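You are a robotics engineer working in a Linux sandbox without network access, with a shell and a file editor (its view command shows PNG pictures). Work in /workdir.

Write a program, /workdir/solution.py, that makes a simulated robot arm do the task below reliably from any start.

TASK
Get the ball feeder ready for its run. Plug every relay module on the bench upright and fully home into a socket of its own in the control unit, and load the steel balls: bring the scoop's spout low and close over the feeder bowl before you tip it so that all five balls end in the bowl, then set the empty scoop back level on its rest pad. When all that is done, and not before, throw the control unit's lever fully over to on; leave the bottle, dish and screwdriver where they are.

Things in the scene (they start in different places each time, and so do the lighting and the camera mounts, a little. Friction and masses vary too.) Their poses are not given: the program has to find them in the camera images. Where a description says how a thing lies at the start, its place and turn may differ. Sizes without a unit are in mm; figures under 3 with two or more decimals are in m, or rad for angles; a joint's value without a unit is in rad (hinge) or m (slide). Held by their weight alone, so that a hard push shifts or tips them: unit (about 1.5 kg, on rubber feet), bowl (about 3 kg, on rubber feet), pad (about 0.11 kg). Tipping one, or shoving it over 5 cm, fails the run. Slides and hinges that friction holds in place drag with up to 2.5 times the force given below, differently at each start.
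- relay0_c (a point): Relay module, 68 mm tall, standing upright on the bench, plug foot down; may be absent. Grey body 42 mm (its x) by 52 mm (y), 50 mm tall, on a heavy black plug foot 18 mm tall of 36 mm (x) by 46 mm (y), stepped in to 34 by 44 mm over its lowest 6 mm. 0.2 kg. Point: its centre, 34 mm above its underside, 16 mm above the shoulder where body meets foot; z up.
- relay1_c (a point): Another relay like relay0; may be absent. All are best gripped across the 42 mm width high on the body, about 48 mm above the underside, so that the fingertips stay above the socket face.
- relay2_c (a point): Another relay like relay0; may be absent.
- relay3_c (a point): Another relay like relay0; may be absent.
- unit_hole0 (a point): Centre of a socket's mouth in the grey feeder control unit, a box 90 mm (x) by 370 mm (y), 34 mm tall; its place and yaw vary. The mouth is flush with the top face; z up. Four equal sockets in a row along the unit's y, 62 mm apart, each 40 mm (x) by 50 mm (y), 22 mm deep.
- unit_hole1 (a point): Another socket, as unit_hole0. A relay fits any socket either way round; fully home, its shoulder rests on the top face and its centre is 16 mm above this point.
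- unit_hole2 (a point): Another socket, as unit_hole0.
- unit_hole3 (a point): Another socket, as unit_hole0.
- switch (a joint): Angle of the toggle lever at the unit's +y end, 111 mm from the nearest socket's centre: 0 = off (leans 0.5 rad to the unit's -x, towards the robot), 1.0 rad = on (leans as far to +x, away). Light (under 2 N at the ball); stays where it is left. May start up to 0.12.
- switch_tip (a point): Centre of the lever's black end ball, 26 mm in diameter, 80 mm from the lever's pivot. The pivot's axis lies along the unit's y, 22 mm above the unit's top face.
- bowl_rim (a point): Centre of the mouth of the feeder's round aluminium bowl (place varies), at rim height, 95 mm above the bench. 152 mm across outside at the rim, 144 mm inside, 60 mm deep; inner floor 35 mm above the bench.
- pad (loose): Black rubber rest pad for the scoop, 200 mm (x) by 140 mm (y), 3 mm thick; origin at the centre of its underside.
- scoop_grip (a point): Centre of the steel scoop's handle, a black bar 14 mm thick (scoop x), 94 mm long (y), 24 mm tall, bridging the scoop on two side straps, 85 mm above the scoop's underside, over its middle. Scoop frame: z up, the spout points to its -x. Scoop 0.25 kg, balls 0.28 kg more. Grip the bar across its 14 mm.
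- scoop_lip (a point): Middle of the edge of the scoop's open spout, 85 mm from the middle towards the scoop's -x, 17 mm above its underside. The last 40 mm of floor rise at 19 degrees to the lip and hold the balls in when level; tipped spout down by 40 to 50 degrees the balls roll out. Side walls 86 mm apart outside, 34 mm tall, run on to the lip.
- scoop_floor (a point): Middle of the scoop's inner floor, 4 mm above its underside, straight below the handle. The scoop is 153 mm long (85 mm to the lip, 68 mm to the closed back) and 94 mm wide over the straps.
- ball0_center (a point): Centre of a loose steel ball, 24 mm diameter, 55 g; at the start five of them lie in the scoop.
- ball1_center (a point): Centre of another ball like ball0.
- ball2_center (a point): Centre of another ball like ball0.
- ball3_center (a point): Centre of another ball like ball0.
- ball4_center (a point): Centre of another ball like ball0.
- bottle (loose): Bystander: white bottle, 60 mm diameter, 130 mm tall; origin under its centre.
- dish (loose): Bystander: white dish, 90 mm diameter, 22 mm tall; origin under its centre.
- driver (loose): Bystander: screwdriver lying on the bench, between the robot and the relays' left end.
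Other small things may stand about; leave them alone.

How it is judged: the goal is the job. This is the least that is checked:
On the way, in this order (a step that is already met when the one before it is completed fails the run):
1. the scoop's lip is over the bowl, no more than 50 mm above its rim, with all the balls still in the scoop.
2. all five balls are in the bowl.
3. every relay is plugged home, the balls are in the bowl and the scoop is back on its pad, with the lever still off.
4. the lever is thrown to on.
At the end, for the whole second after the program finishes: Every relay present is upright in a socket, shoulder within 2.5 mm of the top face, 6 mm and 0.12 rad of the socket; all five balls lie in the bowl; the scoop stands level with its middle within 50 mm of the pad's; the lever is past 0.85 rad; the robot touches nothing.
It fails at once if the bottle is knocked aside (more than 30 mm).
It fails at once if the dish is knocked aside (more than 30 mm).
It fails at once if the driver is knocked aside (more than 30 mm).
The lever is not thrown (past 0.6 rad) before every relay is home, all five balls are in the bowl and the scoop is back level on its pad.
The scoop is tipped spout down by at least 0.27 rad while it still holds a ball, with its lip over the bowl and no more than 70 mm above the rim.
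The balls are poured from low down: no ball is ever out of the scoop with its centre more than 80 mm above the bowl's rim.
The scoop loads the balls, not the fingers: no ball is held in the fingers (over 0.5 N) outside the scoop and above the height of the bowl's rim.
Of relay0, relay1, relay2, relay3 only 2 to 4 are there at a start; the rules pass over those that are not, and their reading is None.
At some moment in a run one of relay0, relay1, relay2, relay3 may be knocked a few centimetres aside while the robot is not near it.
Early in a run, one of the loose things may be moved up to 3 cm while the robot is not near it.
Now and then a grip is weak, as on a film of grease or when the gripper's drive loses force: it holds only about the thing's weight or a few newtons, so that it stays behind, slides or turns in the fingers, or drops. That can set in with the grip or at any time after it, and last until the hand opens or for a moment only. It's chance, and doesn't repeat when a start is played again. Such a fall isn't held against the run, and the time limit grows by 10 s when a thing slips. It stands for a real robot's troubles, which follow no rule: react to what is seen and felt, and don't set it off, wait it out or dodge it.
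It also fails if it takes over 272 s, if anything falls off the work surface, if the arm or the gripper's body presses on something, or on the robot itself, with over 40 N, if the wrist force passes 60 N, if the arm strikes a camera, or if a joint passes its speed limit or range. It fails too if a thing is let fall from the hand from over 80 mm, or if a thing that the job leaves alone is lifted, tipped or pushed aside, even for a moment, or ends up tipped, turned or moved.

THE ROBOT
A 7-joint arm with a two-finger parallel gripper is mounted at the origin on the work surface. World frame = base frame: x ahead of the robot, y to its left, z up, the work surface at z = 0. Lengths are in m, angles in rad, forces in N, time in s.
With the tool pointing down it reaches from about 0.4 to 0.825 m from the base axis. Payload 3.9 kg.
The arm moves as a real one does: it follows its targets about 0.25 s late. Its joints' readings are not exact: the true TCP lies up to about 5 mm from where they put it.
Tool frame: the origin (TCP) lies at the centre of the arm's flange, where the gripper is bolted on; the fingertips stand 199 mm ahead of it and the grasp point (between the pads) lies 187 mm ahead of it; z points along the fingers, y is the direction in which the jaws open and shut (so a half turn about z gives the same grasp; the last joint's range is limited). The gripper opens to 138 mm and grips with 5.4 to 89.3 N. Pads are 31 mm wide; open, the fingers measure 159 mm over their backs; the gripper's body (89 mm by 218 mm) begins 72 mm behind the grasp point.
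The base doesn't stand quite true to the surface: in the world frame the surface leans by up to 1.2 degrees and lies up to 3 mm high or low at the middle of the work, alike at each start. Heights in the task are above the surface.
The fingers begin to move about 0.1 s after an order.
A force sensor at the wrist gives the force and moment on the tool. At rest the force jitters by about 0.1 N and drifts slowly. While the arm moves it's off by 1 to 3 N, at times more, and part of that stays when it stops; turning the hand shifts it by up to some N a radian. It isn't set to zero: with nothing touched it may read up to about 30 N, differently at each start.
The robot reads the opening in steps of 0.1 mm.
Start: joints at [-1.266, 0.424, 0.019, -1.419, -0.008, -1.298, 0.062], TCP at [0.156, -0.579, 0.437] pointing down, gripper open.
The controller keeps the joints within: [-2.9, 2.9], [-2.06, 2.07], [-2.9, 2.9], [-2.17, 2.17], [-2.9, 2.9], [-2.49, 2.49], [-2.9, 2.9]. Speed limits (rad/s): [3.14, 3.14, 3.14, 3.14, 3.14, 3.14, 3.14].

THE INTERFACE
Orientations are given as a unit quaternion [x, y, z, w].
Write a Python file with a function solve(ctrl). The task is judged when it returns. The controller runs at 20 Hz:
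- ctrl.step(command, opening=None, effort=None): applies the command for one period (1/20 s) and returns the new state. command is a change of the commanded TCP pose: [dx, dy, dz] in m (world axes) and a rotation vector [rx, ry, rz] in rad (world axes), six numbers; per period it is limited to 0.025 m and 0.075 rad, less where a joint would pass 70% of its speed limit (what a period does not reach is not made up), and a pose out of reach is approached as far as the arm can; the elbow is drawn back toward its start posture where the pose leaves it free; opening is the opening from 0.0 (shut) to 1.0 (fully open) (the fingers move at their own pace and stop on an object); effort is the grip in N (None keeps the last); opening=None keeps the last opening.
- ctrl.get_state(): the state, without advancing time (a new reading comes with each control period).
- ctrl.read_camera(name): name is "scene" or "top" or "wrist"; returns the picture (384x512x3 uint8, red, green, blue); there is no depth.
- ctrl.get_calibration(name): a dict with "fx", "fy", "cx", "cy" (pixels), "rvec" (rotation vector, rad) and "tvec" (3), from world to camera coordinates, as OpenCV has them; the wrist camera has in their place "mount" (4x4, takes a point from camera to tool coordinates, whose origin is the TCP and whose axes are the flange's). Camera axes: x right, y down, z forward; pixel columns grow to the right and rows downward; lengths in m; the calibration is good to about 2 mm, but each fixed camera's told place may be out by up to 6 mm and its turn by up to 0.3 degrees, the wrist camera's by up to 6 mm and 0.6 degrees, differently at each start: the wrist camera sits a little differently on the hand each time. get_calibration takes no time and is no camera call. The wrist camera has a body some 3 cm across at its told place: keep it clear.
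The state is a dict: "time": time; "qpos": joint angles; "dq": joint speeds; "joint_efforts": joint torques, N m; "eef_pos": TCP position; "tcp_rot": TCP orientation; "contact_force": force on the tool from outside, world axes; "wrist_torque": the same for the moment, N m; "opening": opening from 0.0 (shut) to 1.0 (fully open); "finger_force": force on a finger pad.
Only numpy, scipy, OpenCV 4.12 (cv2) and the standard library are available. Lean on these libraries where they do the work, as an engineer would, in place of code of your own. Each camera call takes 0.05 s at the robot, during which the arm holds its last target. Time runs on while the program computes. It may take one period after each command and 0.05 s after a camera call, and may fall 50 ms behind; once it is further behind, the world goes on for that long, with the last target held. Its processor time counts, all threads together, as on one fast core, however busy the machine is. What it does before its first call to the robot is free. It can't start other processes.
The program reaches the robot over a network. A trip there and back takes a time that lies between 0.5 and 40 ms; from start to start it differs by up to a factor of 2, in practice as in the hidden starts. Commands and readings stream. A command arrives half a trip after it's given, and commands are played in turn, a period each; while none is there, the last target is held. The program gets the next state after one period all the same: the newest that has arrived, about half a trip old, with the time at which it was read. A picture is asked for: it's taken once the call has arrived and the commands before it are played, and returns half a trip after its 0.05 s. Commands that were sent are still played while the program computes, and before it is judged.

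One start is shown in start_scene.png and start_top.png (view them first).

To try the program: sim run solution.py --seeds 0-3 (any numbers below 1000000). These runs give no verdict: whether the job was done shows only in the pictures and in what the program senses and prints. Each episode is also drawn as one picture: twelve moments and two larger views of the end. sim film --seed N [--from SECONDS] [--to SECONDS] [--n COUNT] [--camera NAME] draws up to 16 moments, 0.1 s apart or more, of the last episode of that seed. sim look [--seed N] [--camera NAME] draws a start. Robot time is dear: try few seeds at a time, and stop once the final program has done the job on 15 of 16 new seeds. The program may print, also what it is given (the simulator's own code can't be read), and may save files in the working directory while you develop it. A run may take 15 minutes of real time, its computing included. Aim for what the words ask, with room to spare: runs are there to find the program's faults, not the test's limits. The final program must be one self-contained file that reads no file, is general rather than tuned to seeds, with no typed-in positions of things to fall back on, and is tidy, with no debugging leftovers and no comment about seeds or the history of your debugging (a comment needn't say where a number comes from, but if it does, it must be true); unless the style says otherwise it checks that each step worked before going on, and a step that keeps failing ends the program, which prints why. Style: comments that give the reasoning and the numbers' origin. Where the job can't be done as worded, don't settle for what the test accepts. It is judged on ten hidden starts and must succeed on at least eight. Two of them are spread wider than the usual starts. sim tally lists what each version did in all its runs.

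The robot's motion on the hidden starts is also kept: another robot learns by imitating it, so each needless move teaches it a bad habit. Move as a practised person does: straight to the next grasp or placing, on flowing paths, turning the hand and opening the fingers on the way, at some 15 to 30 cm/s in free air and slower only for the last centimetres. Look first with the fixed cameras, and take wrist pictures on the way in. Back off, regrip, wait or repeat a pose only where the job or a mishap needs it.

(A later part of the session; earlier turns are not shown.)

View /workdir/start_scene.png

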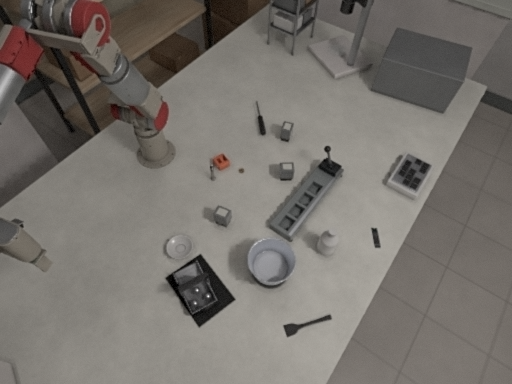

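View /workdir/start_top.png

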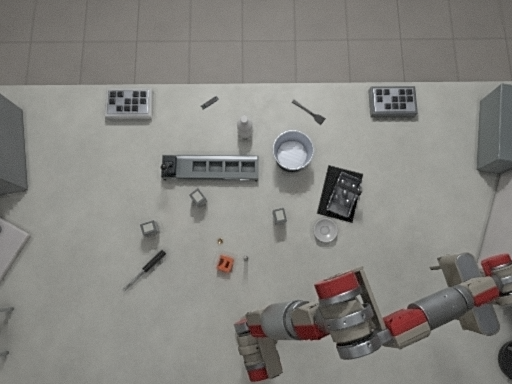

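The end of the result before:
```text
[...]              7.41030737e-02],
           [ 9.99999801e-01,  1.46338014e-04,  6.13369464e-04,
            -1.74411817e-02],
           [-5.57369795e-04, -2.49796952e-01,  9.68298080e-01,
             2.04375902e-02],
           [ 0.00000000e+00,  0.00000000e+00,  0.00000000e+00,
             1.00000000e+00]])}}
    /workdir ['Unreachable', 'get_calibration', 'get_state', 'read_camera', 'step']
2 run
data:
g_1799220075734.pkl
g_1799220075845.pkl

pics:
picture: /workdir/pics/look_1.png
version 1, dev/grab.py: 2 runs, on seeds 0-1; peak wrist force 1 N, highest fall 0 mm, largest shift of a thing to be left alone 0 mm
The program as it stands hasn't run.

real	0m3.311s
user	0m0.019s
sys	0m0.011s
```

```bash
cd /workdir; cat > dev/grab.py <<'E'
import numpy as np, cv2, pickle, time, os
def solve(ctrl):
    d={}
    d['state']=ctrl.get_state()
    for n in ['scene','top','wrist']:
        d[n]=ctrl.read_camera(n); d[n+'_cal']=ctrl.get_calibration(n)
    d['top2']=ctrl.read_camera('top')
    pickle.dump(d,open('/workdir/data/s_%d.pkl'%int(open('/workdir/dev/seed').read()),'wb'))
E
rm data/*; for s in $(seq 0 23); do echo $s > dev/seed; sim run dev/grab.py --seeds $s >/dev/null; done; ls data
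cat > dev/v.py <<'E'
import numpy as np,cv2,pickle
for k in range(2):
  ims=[]
  for s in range(k*12,k*12+12):
    d=pickle.load(open(f'data/s_{s}.pkl','rb'))
    im=cv2.resize(d['top'][70:320,100:420,::-1],None,fx=2,fy=2,interpolation=cv2.INTER_CUBIC); cv2.putText(im,str(s),(5,20),0,.7,(0,0,255),2); ims.append(im)
  cv2.imwrite(f'pics/m{k}.png',np.vstack([np.hstack(ims[i*3:i*3+3]) for i in range(4)]))
d=pickle.load(open(f'data/s_0.pkl','rb'))
cv2.imwrite('pics/w.png',d['wrist'][...,::-1])
for n in ['top','scene']:
    c=d[n+'_cal'];R=cv2.Rodrigues(c['rvec'])[0];print(n,-R.T@c['tvec'],R[2])
print((d['top'].astype(float)-d['top2']).std())
E
python3 dev/v.py
```

View /workdir/pics/m0.png

View /workdir/pics/m1.png

View /workdir/pics/w.png

```text
s_0.pkl
s_1.pkl
s_10.pkl
s_11.pkl
s_12.pkl
s_13.pkl
s_14.pkl
s_15.pkl
s_16.pkl
s_17.pkl
s_18.pkl
s_19.pkl
s_2.pkl
s_20.pkl
s_21.pkl
s_22.pkl
s_23.pkl
s_3.pkl
s_4.pkl
s_5.pkl
s_6.pkl
s_7.pkl
s_8.pkl
s_9.pkl
top [ 0.16429065 -0.03246646  1.48284242] [ 0.22725439  0.00706352 -0.97380981]
scene [ 0.80460101 -0.53848883  1.13183007] [-0.27436443  0.43944273 -0.85534452]
3.072877613185846
```

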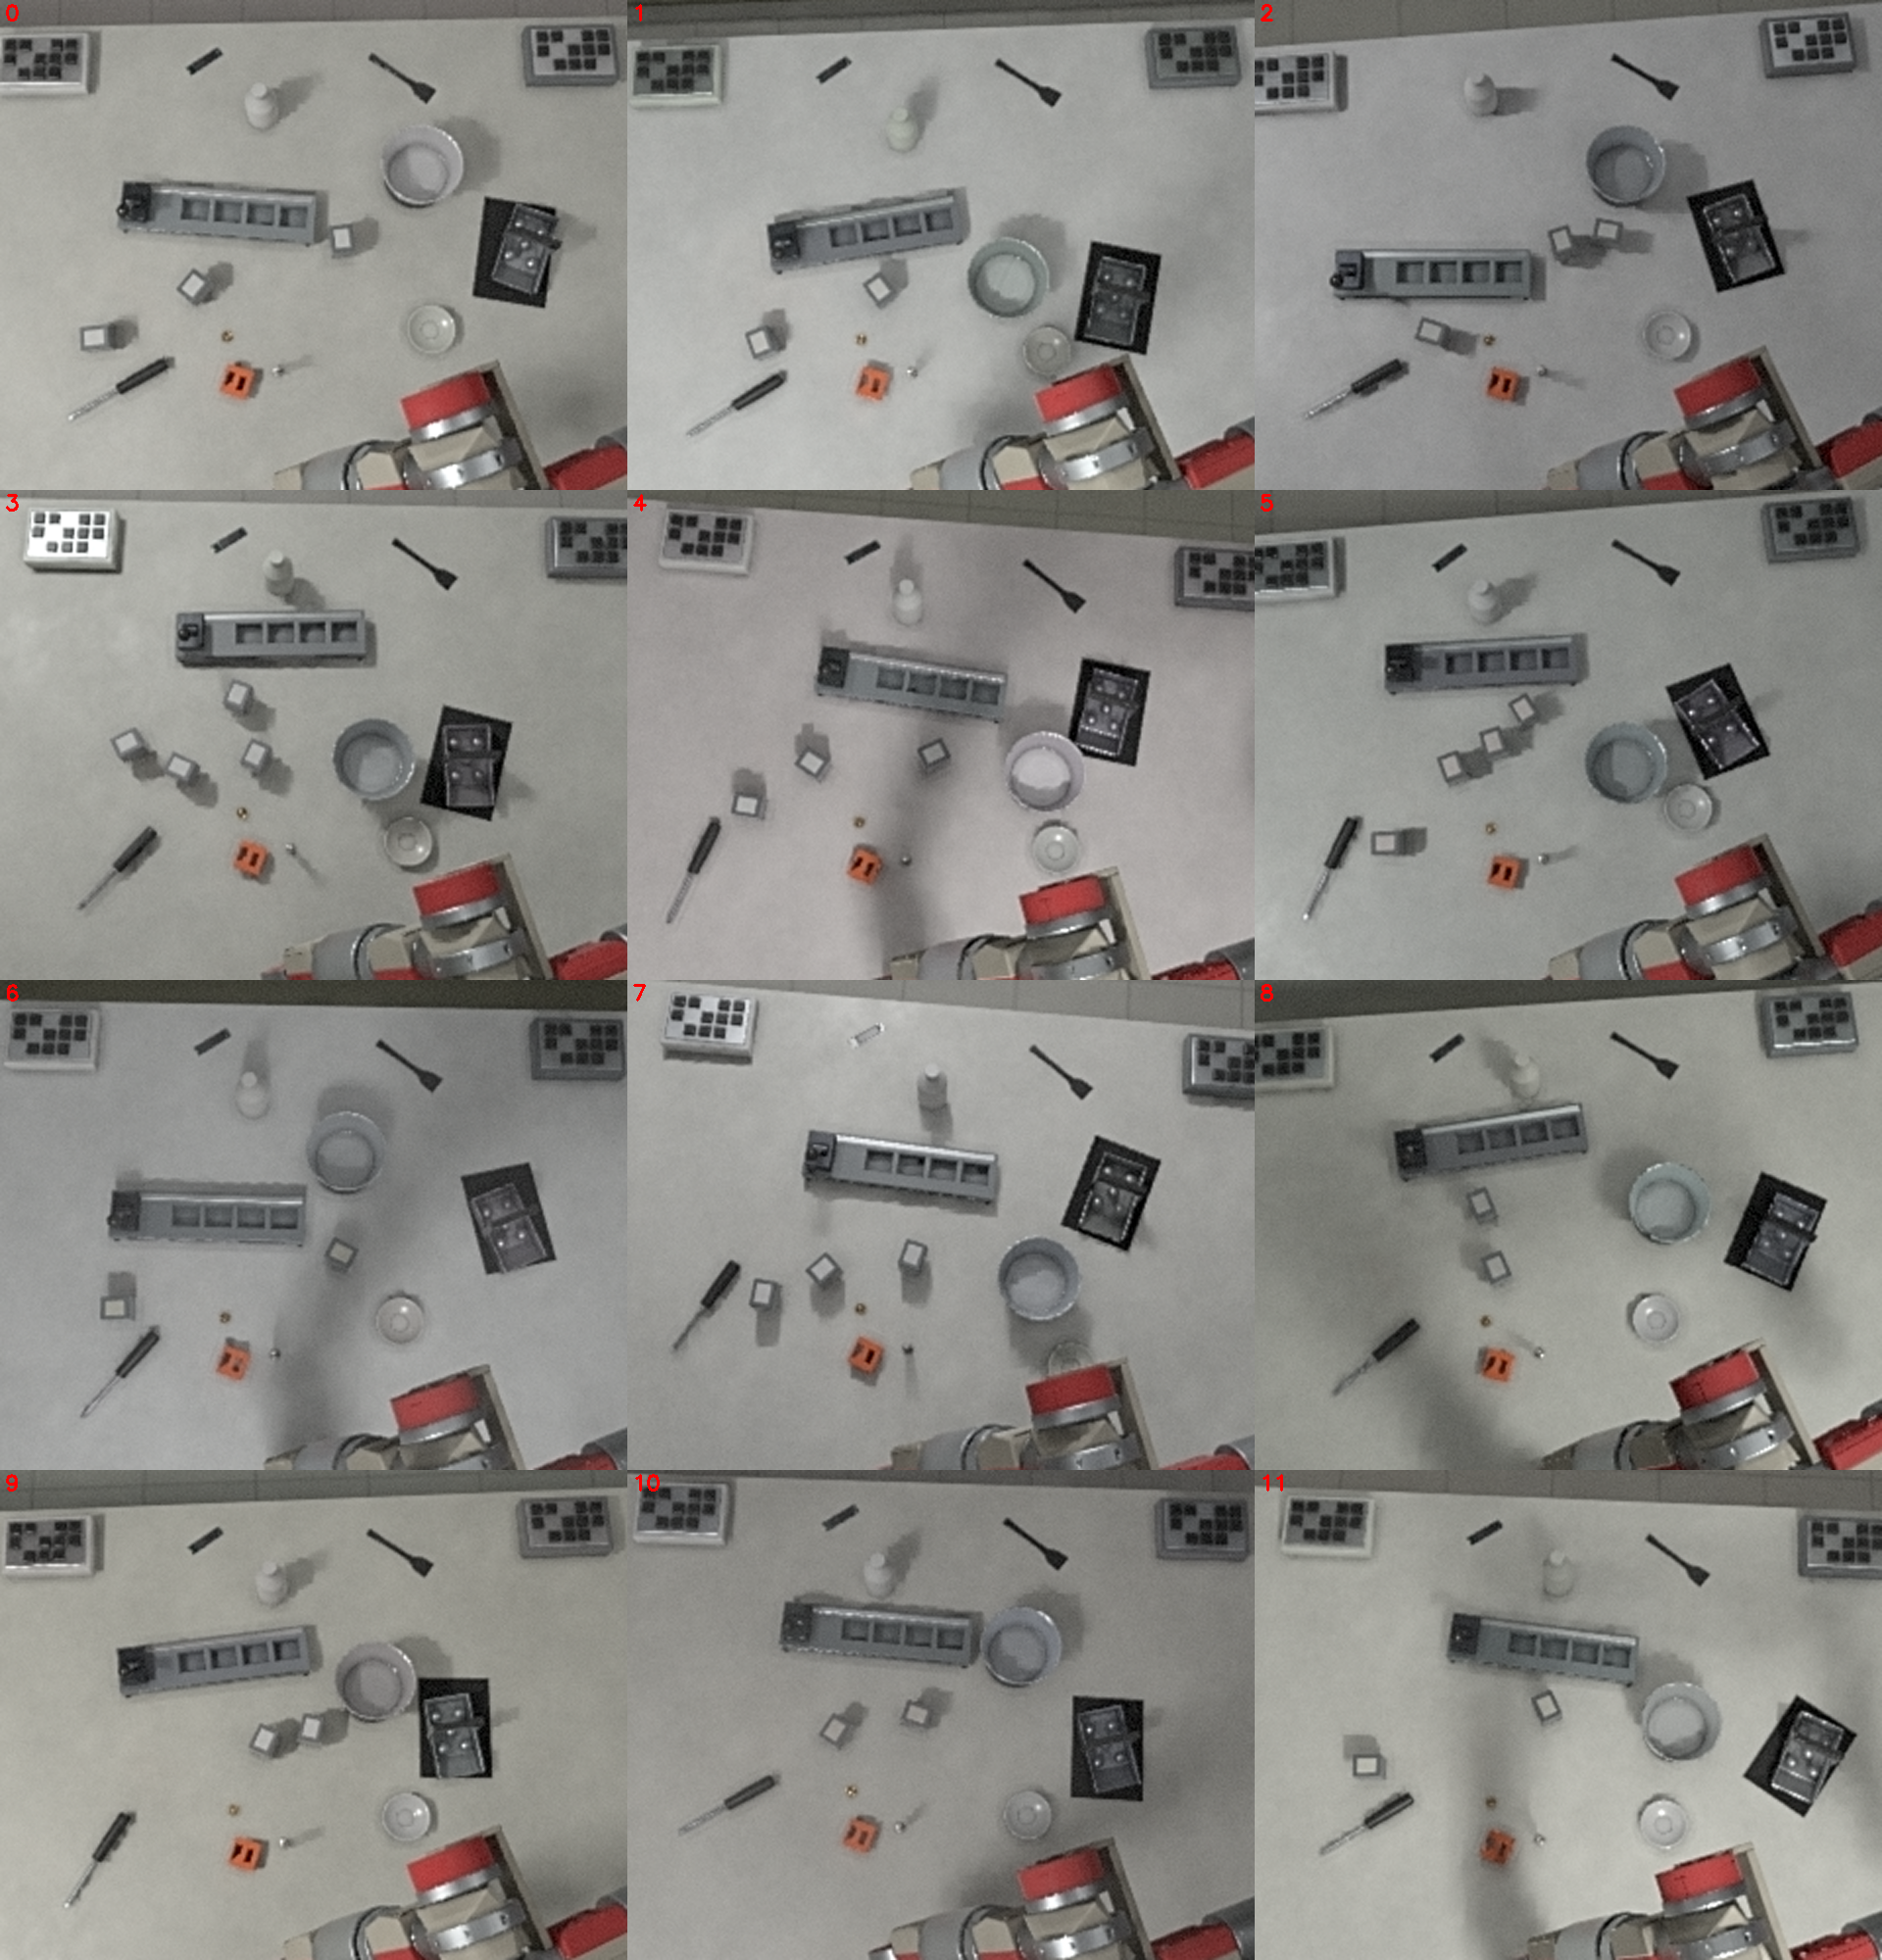

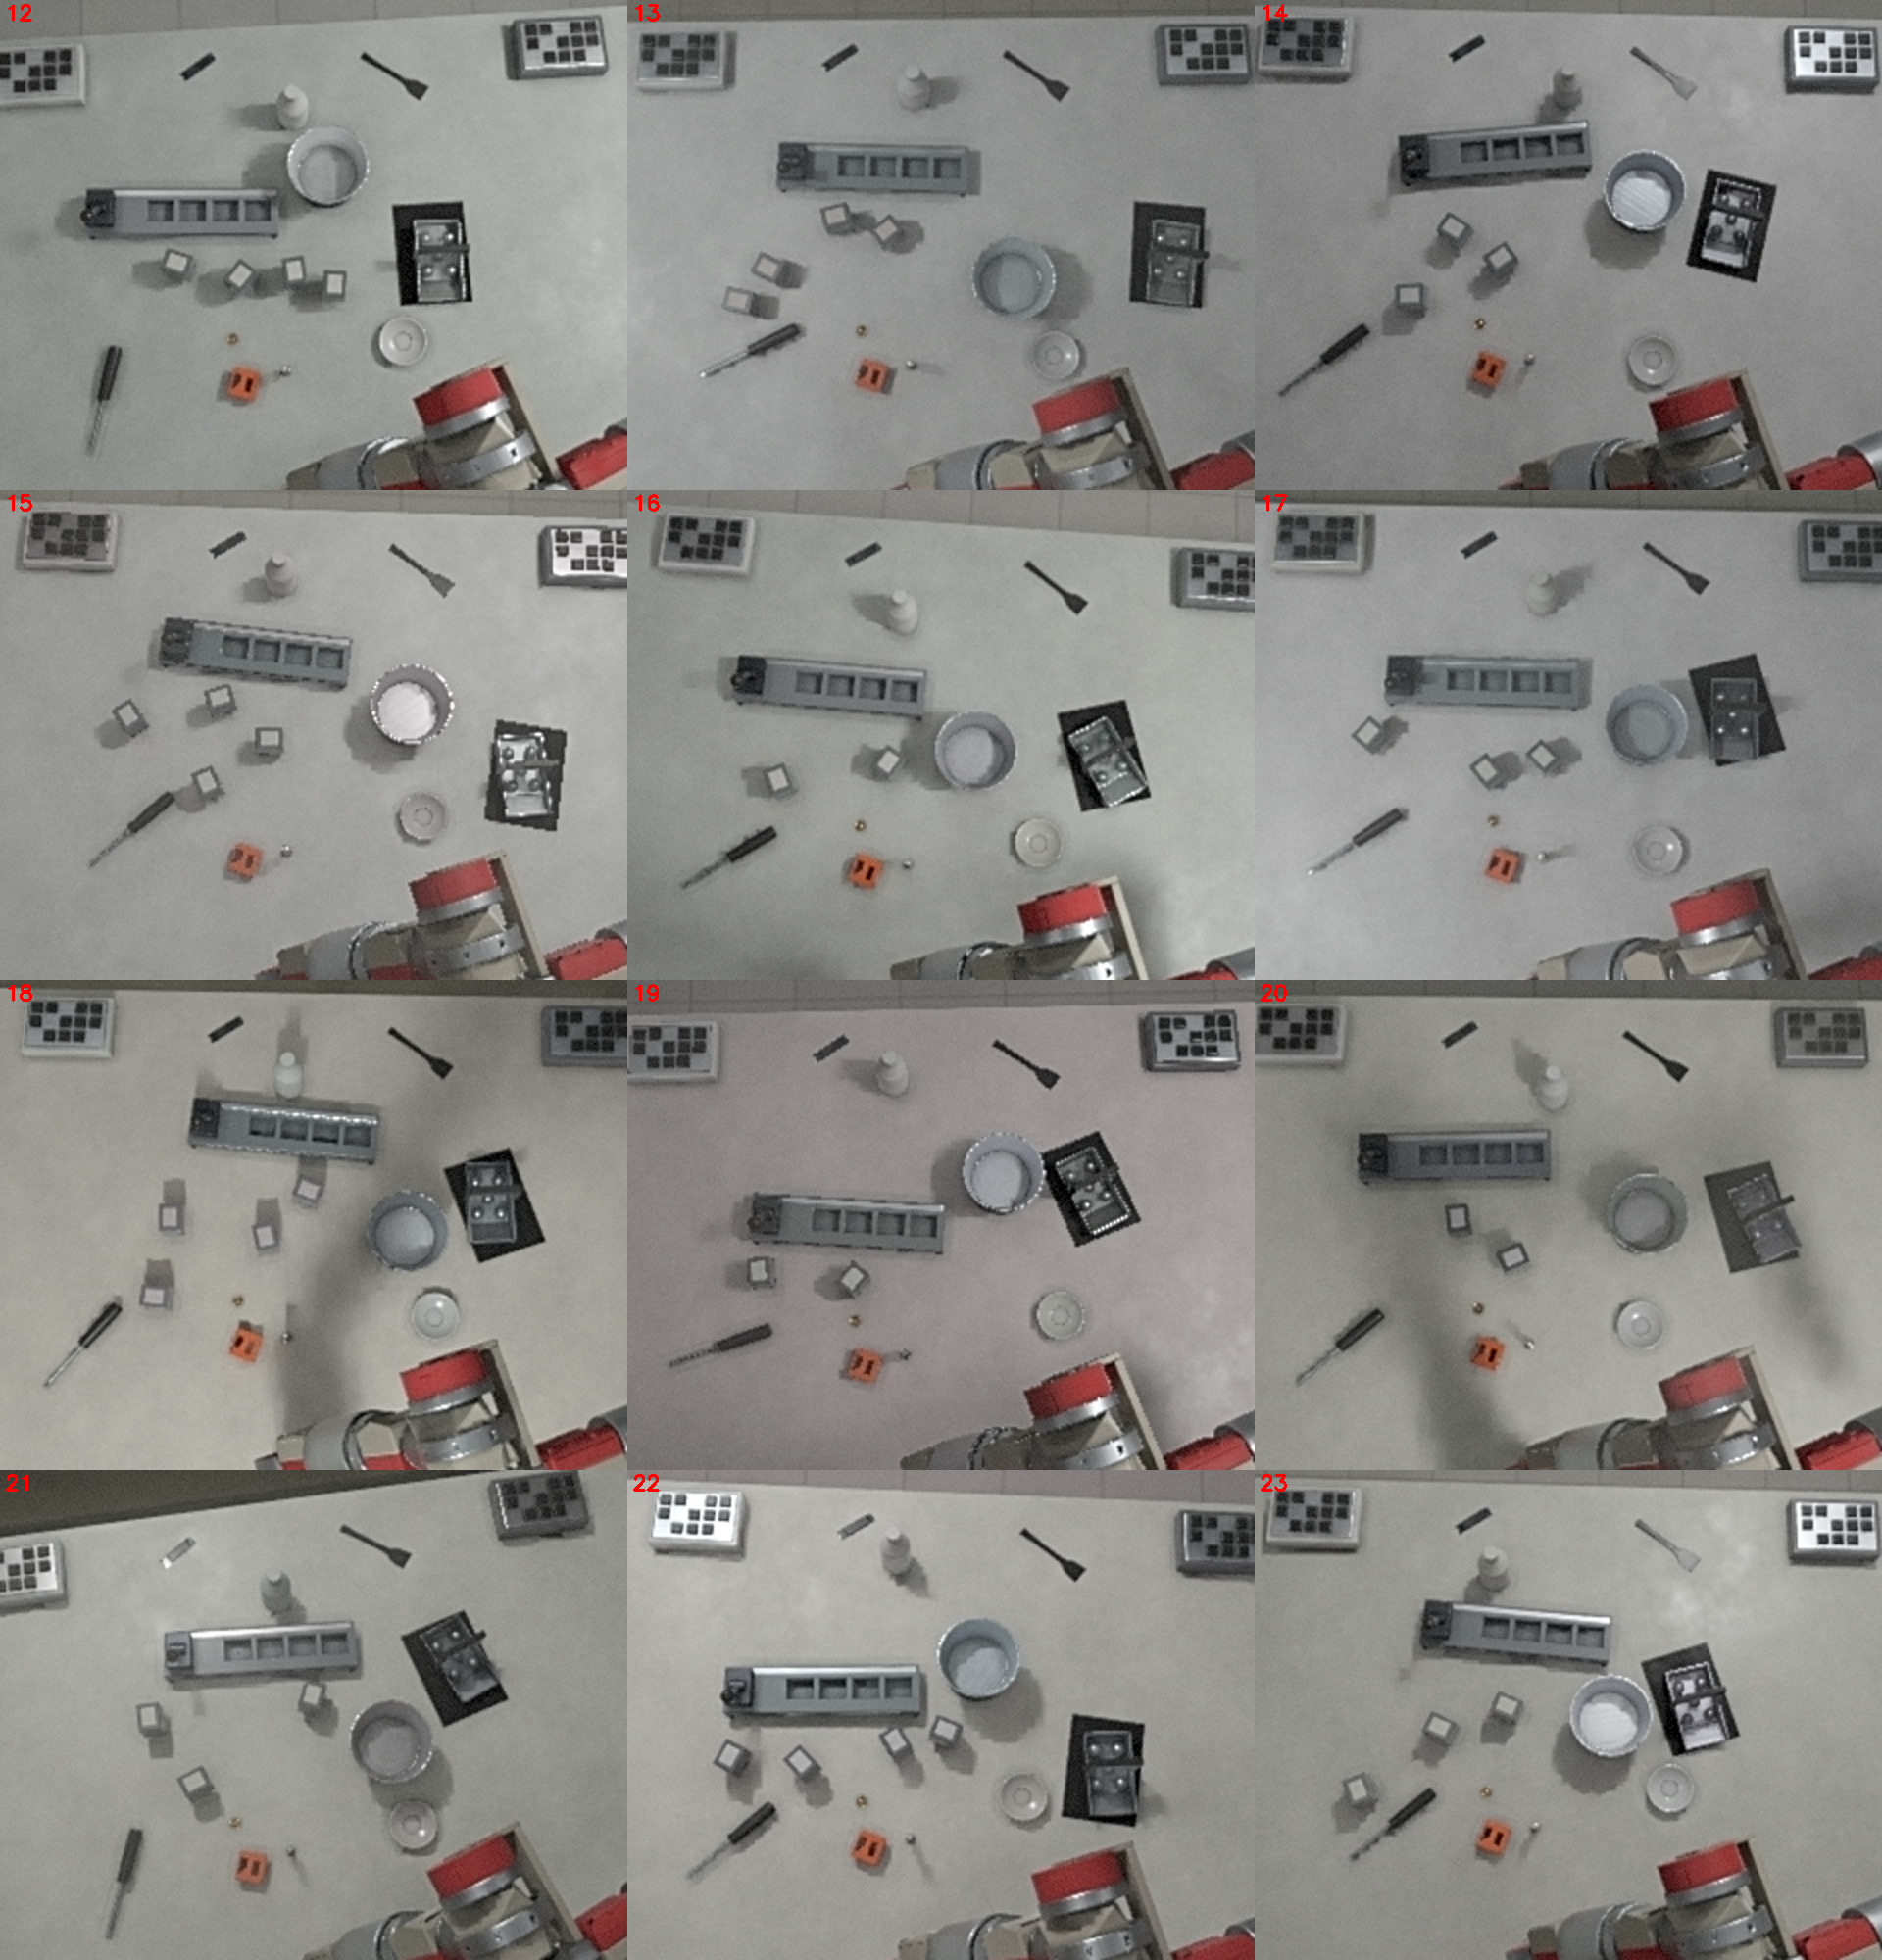

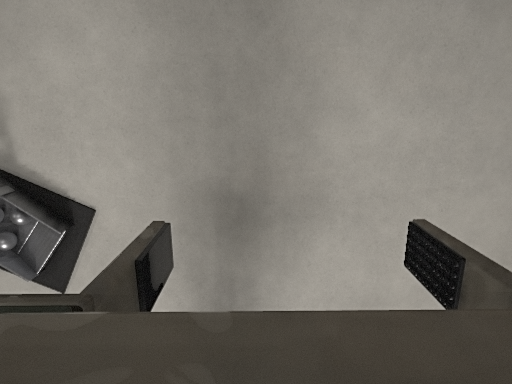

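```bash
cd /workdir; cat > dev/px.py <<'E'
import numpy as np,cv2,pickle
d=pickle.load(open(f'data/s_0.pkl','rb'));c=d['top_cal'];R=cv2.Rodrigues(c['rvec'])[0];o=-R.T@c['tvec']
def f(u,v,z):
    u=u*1.02/2+100;v=v*1.02/2+70
    r=R.T@np.array([(u-c['cx'])/c['fx'],(v-c['cy'])/c['fy'],1]);return (o+r*(z-o[2])/r[2]).round(3)
for n,a in dict(r0=(342,238,.068),r1=(192,286,.068),r2=(94,336,.068),s0=(195,210,.034),s3=(293,217,.034),bowl=(423,165,.095),scoop=(530,238,.09),lever=(125,208,.126)).items():print(n,f(*a))
E
python3 dev/px.py
cat > dev/ex1.py <<'E'
import numpy as np, cv2, pickle
from scipy.spatial.transform import Rotation as Ro
def solve(ctrl):
    s=ctrl.get_state(); P=[s['eef_pos'].copy(),Ro.from_quat(s['tcp_rot'])]
    log=[];pics=[]
    def down(y): return Ro.from_euler('z',y)*Ro.from_euler('x',np.pi)
    def st(p,R,o=None):
        s=ctrl.step(np.r_[p-P[0],(R*P[1].inv()).as_rotvec()],opening=o);P[0]=p;P[1]=R;log.append((p,R.as_quat(),s))
    def go(p,R,o=None,hold=14,T=None):
        p=np.array(p);p0,R0=P;rv=(R*R0.inv()).as_rotvec()
        n=int(20*(T or max(np.linalg.norm(p-p0)/.2,np.linalg.norm(rv)/.7,.6)))
        for i in range(1,n+1):
            u=i/n;u=u*u*(3-2*u);st(p0+u*(p-p0),Ro.from_rotvec(u*rv)*R0,o)
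        for i in range(hold):st(p,R)
    def snap(names=('wrist',)):
        for n in names: pics.append((n,ctrl.read_camera(n),ctrl.get_calibration(n),ctrl.get_state()))
        s=ctrl.get_state();print(np.round((s['eef_pos']-P[0])*1e3,2),np.round((Ro.from_quat(s['tcp_rot'])*P[1].inv()).as_rotvec(),4),s['qpos'].round(2),s['contact_force'].round(1),s['opening'])
    snap()
    go([.58,-.40,.42],down(-np.pi/2-.25),.5);snap()
    go([.58,-.40,.34],down(-np.pi/2-.25),.3);snap()
    go([.70,-.2,.42],down(-np.pi/2),.5);snap()
    go([.59,.08,.42],down(-np.pi/2),.5);snap()
    go([.59,.08,.33],down(-np.pi/2),.5);snap()
    go([.59,.28,.42],down(-np.pi/2),0);snap()
    go([.45,.18,.40],down(-np.pi/2+.7),.55);snap()
    go([.45,.18,.31],down(-np.pi/2+.7),.55);snap()
    go([.45,.18,.5],down(-np.pi/2+.7),.55)
    from numpy import pi
    Rh=Ro.from_euler('y',-1.2)*down(0)
    go([.45,-.25,.72],Rh,.55);snap(['scene'])
    go([.45,-.25,.72],Rh*Ro.from_euler('z',-1.3),.55);snap(['scene','top'])
    pickle.dump((log,pics),open('data/ex1.pkl','wb'))
E
sim run dev/ex1.py --seeds 0
cat > dev/v.py <<'E'
import numpy as np,cv2,pickle
log,pics=pickle.load(open('data/ex1.pkl','rb'))
ims=[p[1][...,::-1] for p in pics]
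cv2.imwrite('pics/w.png',np.vstack([np.hstack(ims[i*3:i*3+3]) for i in range(4)]))
for p,q,s in log[:45]: print(round(s['time'],3),(p*1e3).round(1),(s['eef_pos']*1e3).round(1),s['contact_force'].round(1),round(s['opening'],3))
E
python3 dev/v.py
```

View /workdir/pics/w.png

```text
r0 [ 0.505 -0.083  0.068]
r1 [0.422 0.192 0.068]
r2 [0.335 0.367 0.068]
s0 [0.575 0.194 0.034]
s3 [0.557 0.007 0.034]
bowl [ 0.633 -0.235  0.095]
scoop [ 0.492 -0.421  0.09 ]
lever [0.556 0.304 0.126]
seed 0: ran (23.89 s)
  peaks (forces smoothed over 0.04 s; joint_speed as a share of its limit): {'wrist_N': 3.17, 'joint_speed': 0.58}
  printed:
    [0.62 0.16 0.04] [ 0.     -0.0005  0.0008] [-1.26  0.42  0.03 -1.42 -0.   -1.3   0.06] [  8.8  14.1 -22.9] 1.0000436109899693
    [-6.39 -1.17  0.6 ] [ 0.0032  0.0067 -0.0094] [-0.6   0.63  0.07 -1.12 -0.04 -1.4   1.29] [  8.6  13.7 -23.2] 0.49952027911033575
    [-6.17 -1.02  0.84] [ 0.003   0.0065 -0.0091] [-0.6   0.68  0.06 -1.24 -0.04 -1.23  1.29] [  8.3  13.7 -23.3] 0.29991277802006105
    [-6.25 -1.23  0.53] [ 0.0007  0.0075 -0.0093] [-0.31  0.67  0.14 -1.04 -0.09 -1.44  1.4 ] [  7.9  13.8 -23.2] 0.49952027911033575
    [-6.45 -1.49  0.62] [ 0.0014  0.0074 -0.0109] [ 0.13  0.41  0.08 -1.49 -0.03 -1.26  1.8 ] [  8.   13.7 -22.8] 0.49952027911033575
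    [-6.31 -1.08  0.78] [ 0.0016  0.0071 -0.0092] [ 0.16  0.48  0.04 -1.61 -0.02 -1.06  1.79] [  7.7  13.6 -22.6] 0.49952027911033575
    [-6.33 -0.75  0.49] [ 0.0006  0.0069 -0.008 ] [ 0.44  0.52  0.09 -1.31 -0.04 -1.32  2.11] [  8.6  13.7 -23.2] 0.0030091583078935887
    [-5.58 -0.9   0.66] [-0.0021  0.0037 -0.0095] [ 0.39  0.22  0.07 -1.81 -0.02 -1.12  1.35] [  6.5  14.  -23. ] 0.5496729175752288
    [-6.48 -1.18  0.59] [-0.0037  0.0069 -0.0092] [ 0.44  0.33  0.01 -1.92 -0.01 -0.9   1.34] [  6.5  14.  -22.9] 0.5496729175752288
    [-3.82  0.38  0.06] [ 0.0077  0.0039 -0.0042] [-0.26  0.04 -0.37 -1.37  0.86 -0.82 -0.91] [  5.1  12.9 -25.3] 0.5496729175752288
    [-6.32 -1.18  0.63] [ 0.0075 -0.0068 -0.0071] [-0.5   0.   -0.14 -1.4   0.86 -0.81 -2.22] [  6.7  11.  -24.1] 0.5496729175752288
seed 0 drawn, picture: /workdir/pics/film_27_0.png
1 run
0.117 [ 162.8 -578.1  436.6] [ 162.6 -578.2  436.7] [  7.8  13.8 -22.9] 1.0
0.167 [ 164.6 -577.3  436.6] [ 162.3 -578.3  436.8] [  7.2  13.9 -22.8] 1.0
0.217 [ 167.5 -576.   436.4] [ 162.5 -578.2  436.8] [  7.   13.9 -23.1] 0.986
0.267 [ 171.5 -574.3  436.3] [ 162.7 -578.2  436.8] [  7.6  13.6 -23.2] 0.92
0.317 [ 176.5 -572.2  436.1] [ 162.4 -578.2  436.8] [  6.2  13.3 -22.8] 0.833
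0.367 [ 182.5 -569.6  435.8] [ 162.6 -578.1  437. ] [  6.7  13.9 -23.1] 0.738
0.417 [ 189.3 -566.7  435.6] [ 163.3 -577.7  437.5] [  6.4  13.4 -23.1] 0.64
0.467 [ 197.1 -563.4  435.3] [ 164.7 -577.1  438.1] [  6.6  13.5 -23.5] 0.554
0.517 [ 205.6 -559.8  434.9] [ 166.8 -576.2  438.7] [  6.9  13.9 -23.7] 0.519
0.567 [ 214.9 -555.8  434.5] [ 169.6 -575.2  439.4] [  6.9  14.5 -24.2] 0.507
0.617 [ 224.9 -551.6  434.1] [ 173.8 -573.4  439.7] [  4.9  13.1 -23.5] 0.503
0.667 [ 235.4 -547.   433.7] [ 180.6 -570.6  439.5] [  5.8  13.9 -22.5] 0.501
0.717 [ 246.6 -542.3  433.3] [ 189.3 -567.3  439.1] [  6.9  13.3 -23.4] 0.501
0.767 [ 258.3 -537.3  432.8] [ 198.4 -563.6  438.7] [  5.7  13.7 -21.6] 0.501
0.817 [ 270.5 -532.1  432.3] [ 207.9 -559.6  438.5] [  5.9  13.9 -22.3] 0.501
0.867 [ 283.1 -526.7  431.8] [ 217.8 -555.5  438.1] [  6.9  13.1 -23.7] 0.5
0.917 [ 296.  -521.2  431.3] [ 228.1 -551.2  437.7] [  6.8  13.  -24.6] 0.5
0.967 [ 309.2 -515.5  430.8] [ 238.8 -546.6  437.5] [  6.1  13.  -24.5] 0.5
1.017 [ 322.7 -509.8  430.3] [ 249.8 -541.8  437.6] [  8.5  13.8 -23.2] 0.5
1.067 [ 336.4 -504.   429.7] [ 261.2 -536.5  437.6] [  7.   14.9 -23. ] 0.5
1.117 [ 350.2 -498.1  429.2] [ 272.9 -530.7  437.6] [  6.4  14.2 -23.3] 0.5
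1.167 [ 364.1 -492.1  428.6] [ 285.1 -524.4  437.6] [  7.8  13.6 -23.2] 0.5
1.217 [ 378.  -486.2  428. ] [ 297.8 -518.   436.7] [  8.5  14.1 -24.2] 0.5
1.267 [ 391.9 -480.3  427.5] [ 311.2 -511.5  435.7] [  6.7  14.1 -23.6] 0.5
1.317 [ 405.8 -474.4  426.9] [ 325.1 -505.   435.3] [  5.6  14.  -23.9] 0.5
1.367 [ 419.4 -468.5  426.4] [ 339.6 -498.7  434.9] [  7.3  15.8 -24. ] 0.5
1.417 [ 432.9 -462.8  425.9] [ 353.8 -492.7  434.4] [  7.6  14.2 -24.5] 0.5
1.467 [ 446.2 -457.1  425.3] [ 367.1 -487.2  433.9] [  7.8  13.4 -23.6] 0.5
1.517 [ 459.1 -451.6  424.8] [ 380.6 -481.6  433.5] [  8.2  14.8 -23.3] 0.5
1.567 [ 471.7 -446.2  424.3] [ 394.3 -475.7  432.9] [  6.9  13.9 -23.1] 0.5
1.617 [ 483.8 -441.   423.8] [ 407.8 -469.9  432.4] [  7.7  14.8 -22.3] 0.5
1.667 [ 495.5 -436.   423.4] [ 421.1 -464.3  431.9] [  8.6  13.1 -23. ] 0.5
1.717 [ 506.7 -431.3  422.9] [ 434.2 -458.7  431.4] [  8.6  15.3 -23.4] 0.5
1.767 [ 517.3 -426.8  422.5] [ 447.  -453.3  430.9] [  7.6  15.6 -24.1] 0.5
1.817 [ 527.3 -422.5  422.1] [ 459.6 -448.   430.5] [  7.8  14.2 -24. ] 0.5
1.867 [ 536.5 -418.5  421.7] [ 471.8 -442.9  430. ] [  8.7  13.7 -23.2] 0.5
1.917 [ 545.1 -414.9  421.4] [ 483.6 -438.   429.6] [  9.3  13.8 -22.7] 0.5
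1.967 [ 552.8 -411.6  421.1] [ 495.  -433.4  429.1] [ 10.   12.4 -23.6] 0.5
2.017 [ 559.7 -408.7  420.8] [ 505.5 -428.7  428.7] [  8.3  13.7 -23. ] 0.5
2.067 [ 565.7 -406.1  420.6] [ 515.4 -424.4  428.3] [  8.5  13.  -23.7] 0.5
2.117 [ 570.7 -404.   420.4] [ 524.6 -420.4  427.9] [  7.7  13.4 -22.3] 0.5
2.167 [ 574.7 -402.3  420.2] [ 533.2 -416.6  427.6] [  8.   13.8 -23.7] 0.5
2.217 [ 577.6 -401.   420.1] [ 540.9 -413.2  427.2] [  7.2  13.  -23. ] 0.5
2.267 [ 579.4 -400.3  420. ] [ 547.8 -410.1  426.9] [  8.2  14.3 -22.5] 0.5
2.317 [ 580. -400.  420.] [ 553.8 -407.4  426.7] [  8.4  14.7 -21.9] 0.5
```

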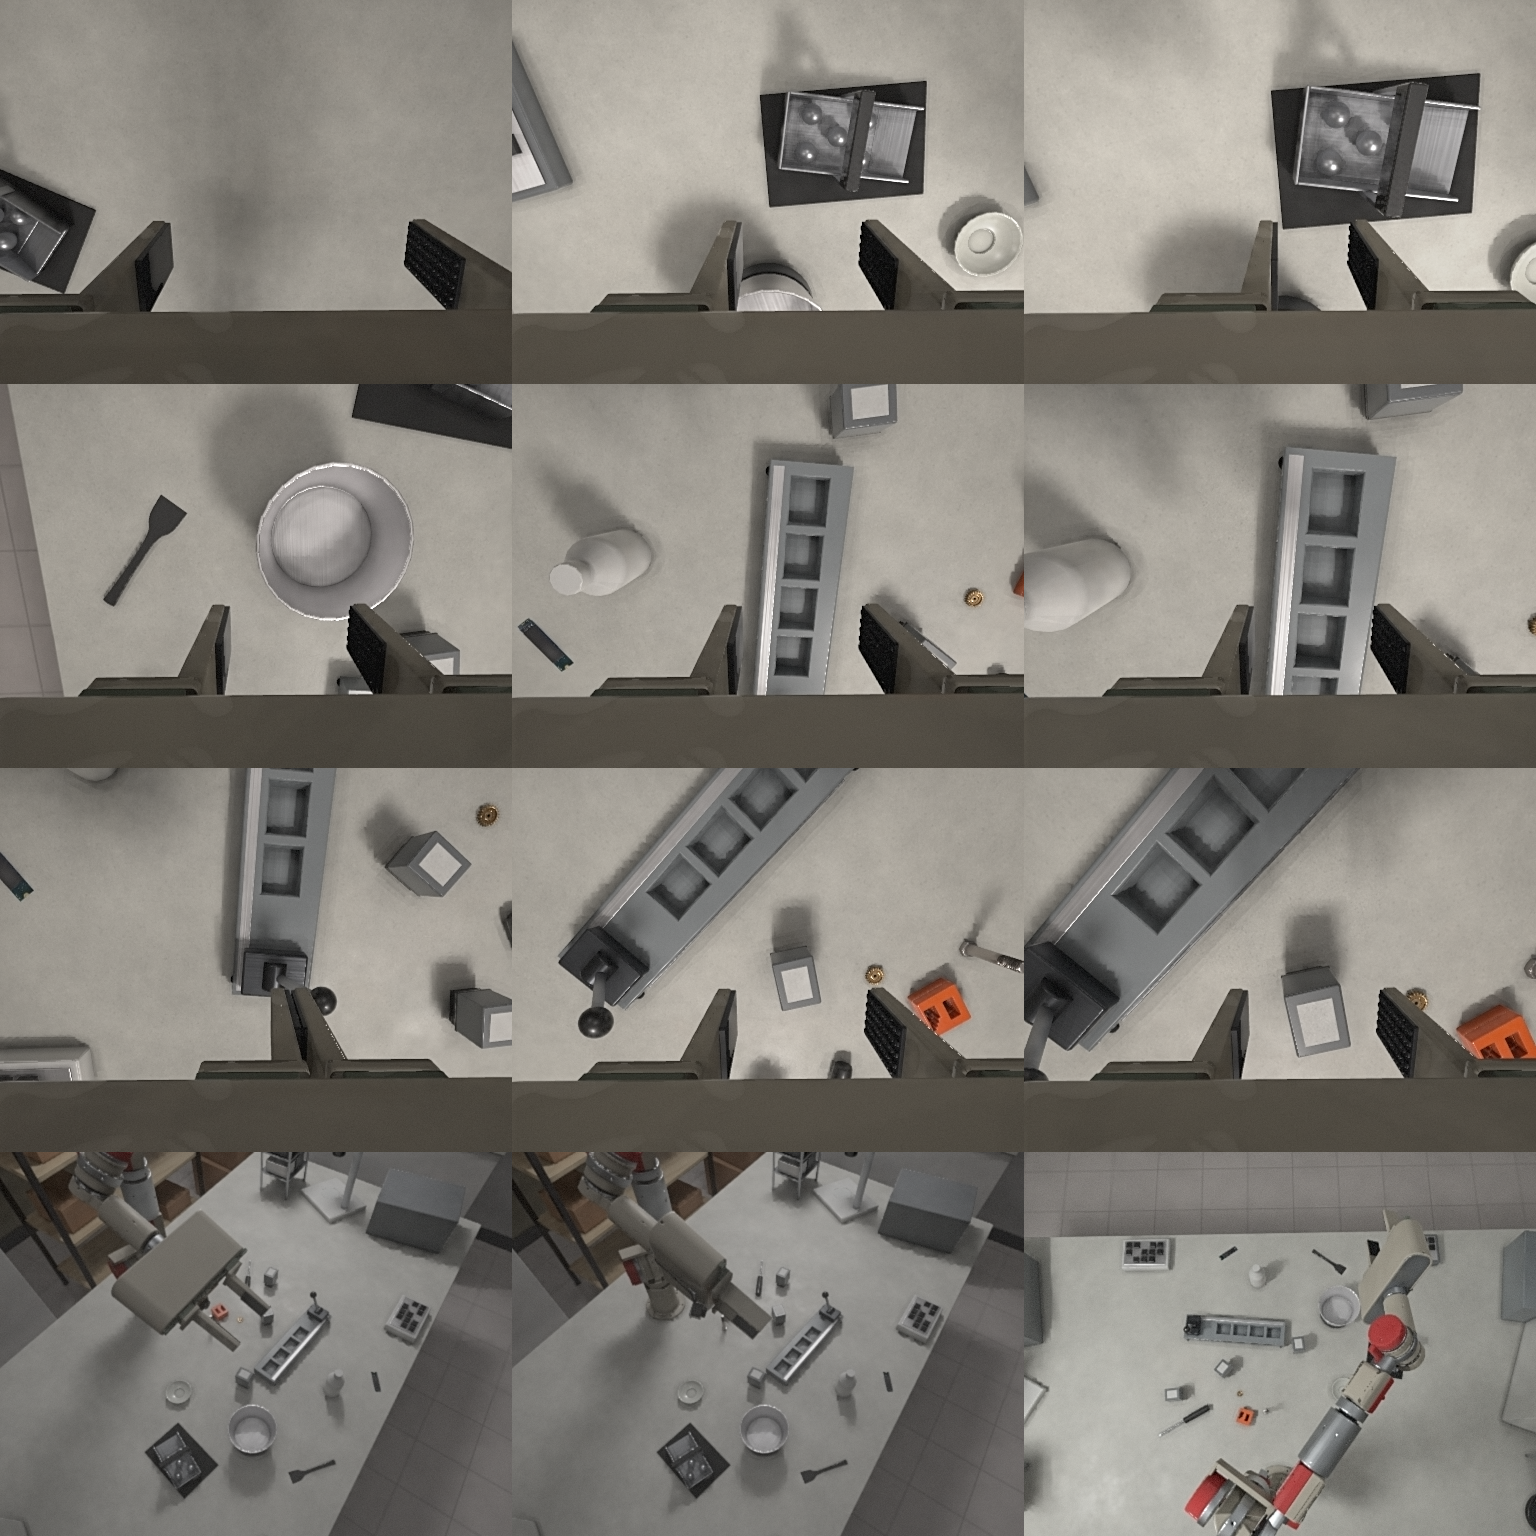

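```bash
cd /workdir; cat > dev/v.py <<'E'
import numpy as np,cv2,pickle
log,pics=pickle.load(open('data/ex1.pkl','rb'))
def z(i,x,y,w=200,h=150,f=4,g=.7):
    im=pics[i][1][y:y+h,x:x+w,::-1]; im=(255*(im/255)**g).astype('u1')
    return cv2.resize(im,None,fx=f,fy=f,interpolation=cv2.INTER_CUBIC)
cv2.imwrite('pics/w.png',np.vstack([np.hstack([z(2,250,75),z(8,190,170)]),np.hstack([z(9,90,55),z(10,70,50)]),np.hstack([z(0,50,190),z(0,312,190)])]))
for i,(p,q,s) in enumerate(log[45:86]): print(round(s['time'],3),((s['eef_pos']-p)*1e3).round(1),s['contact_force'].round(1),round(s['opening'],3))
for p in pics:print(p[3]['time'])
E
python3 dev/v.py
```

View /workdir/pics/w.png

```text
2.367 [-21.1  -5.2   6.4] [  8.   13.8 -23.4] 0.5
2.417 [-16.9  -3.6   5.7] [  8.9  14.  -22.9] 0.5
2.467 [-13.7  -2.5   4.7] [  8.7  14.1 -23.1] 0.5
2.517 [-11.4  -1.8   3.7] [  8.3  13.4 -23.6] 0.5
2.567 [-9.9 -1.6  3. ] [  8.6  13.5 -23. ] 0.5
2.617 [-8.9 -1.5  2.4] [  8.5  13.5 -23.3] 0.5
2.667 [-8.2 -1.5  1.9] [  8.4  13.6 -23.3] 0.5
2.717 [-7.7 -1.5  1.5] [  8.4  13.9 -23.6] 0.5
2.767 [-7.4 -1.5  1.2] [  8.5  13.8 -23.5] 0.5
2.817 [-7.1 -1.5  1. ] [  8.3  13.4 -23.3] 0.5
2.867 [-6.9 -1.5  0.9] [  8.1  13.2 -23.1] 0.5
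2.917 [-6.8 -1.4  0.7] [  8.4  13.5 -23.3] 0.5
2.967 [-6.6 -1.4  0.7] [  8.4  13.6 -23. ] 0.5
3.017 [-6.5 -1.3  0.6] [  8.2  13.2 -23. ] 0.5
3.15 [-6.3 -1.1  2.2] [  8.5  13.4 -23.5] 0.5
3.2 [-6.3 -1.   6.5] [  8.4  13.3 -23.3] 0.5
3.25 [-6.2 -1.  13.1] [  8.5  13.4 -23.1] 0.485
3.3 [-6.2 -1.  21.2] [  8.2  13.6 -23. ] 0.42
3.35 [-5.9 -1.3 30. ] [  7.7  13.1 -22.6] 0.346
3.4 [-5.2 -1.7 38.4] [  7.5  13.  -21. ] 0.316
3.45 [-4.4 -2.  44. ] [  9.   12.5 -20.8] 0.306
3.5 [-4.3 -1.6 46.4] [  8.6  14.  -23.2] 0.302
3.55 [-4.2 -1.  46.3] [  8.2  12.9 -24. ] 0.301
3.6 [-3.8 -0.6 44.4] [  7.5  13.5 -24.3] 0.3
3.65 [-3.5 -0.3 40.2] [  7.7  13.8 -23.7] 0.3
3.7 [-3.4 -0.4 33.4] [  8.3  13.  -23. ] 0.3
3.75 [-3.6 -0.5 25.4] [  8.   13.6 -24.1] 0.3
3.8 [-3.7 -0.5 18.5] [  8.8  13.  -23.3] 0.3
3.85 [-4.1 -0.6 13. ] [  8.7  13.4 -23.7] 0.3
3.9 [-4.6 -0.8  9.1] [  8.2  13.1 -24.4] 0.3
3.95 [-5.1 -1.   6.5] [  7.9  13.8 -23.8] 0.3
4.0 [-5.4 -1.1  4.7] [  7.6  14.  -23.3] 0.3
4.05 [-5.6 -1.1  3.5] [  8.2  13.9 -23.2] 0.3
4.1 [-5.7 -1.1  2.7] [  8.2  13.6 -23.2] 0.3
4.15 [-5.9 -1.1  2.2] [  8.3  13.6 -23.1] 0.3
4.2 [-6.  -1.1  1.8] [  8.4  13.7 -22.9] 0.3
4.25 [-6.  -1.1  1.5] [  8.5  13.6 -22.9] 0.3
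4.3 [-6.1 -1.1  1.3] [  8.5  13.7 -23.1] 0.3
4.35 [-6.1 -1.   1.1] [  8.3  13.5 -23.4] 0.3
4.4 [-6.1 -1.   1. ] [  8.1  13.7 -23.3] 0.3
4.533 [-6.8 -2.   0.4] [  8.3  13.7 -23.3] 0.3
0.0667
3.1
4.4833
6.4583
8.7333
10.1083
11.9417
13.675
15.0583
19.8833
22.5083
22.5833
```

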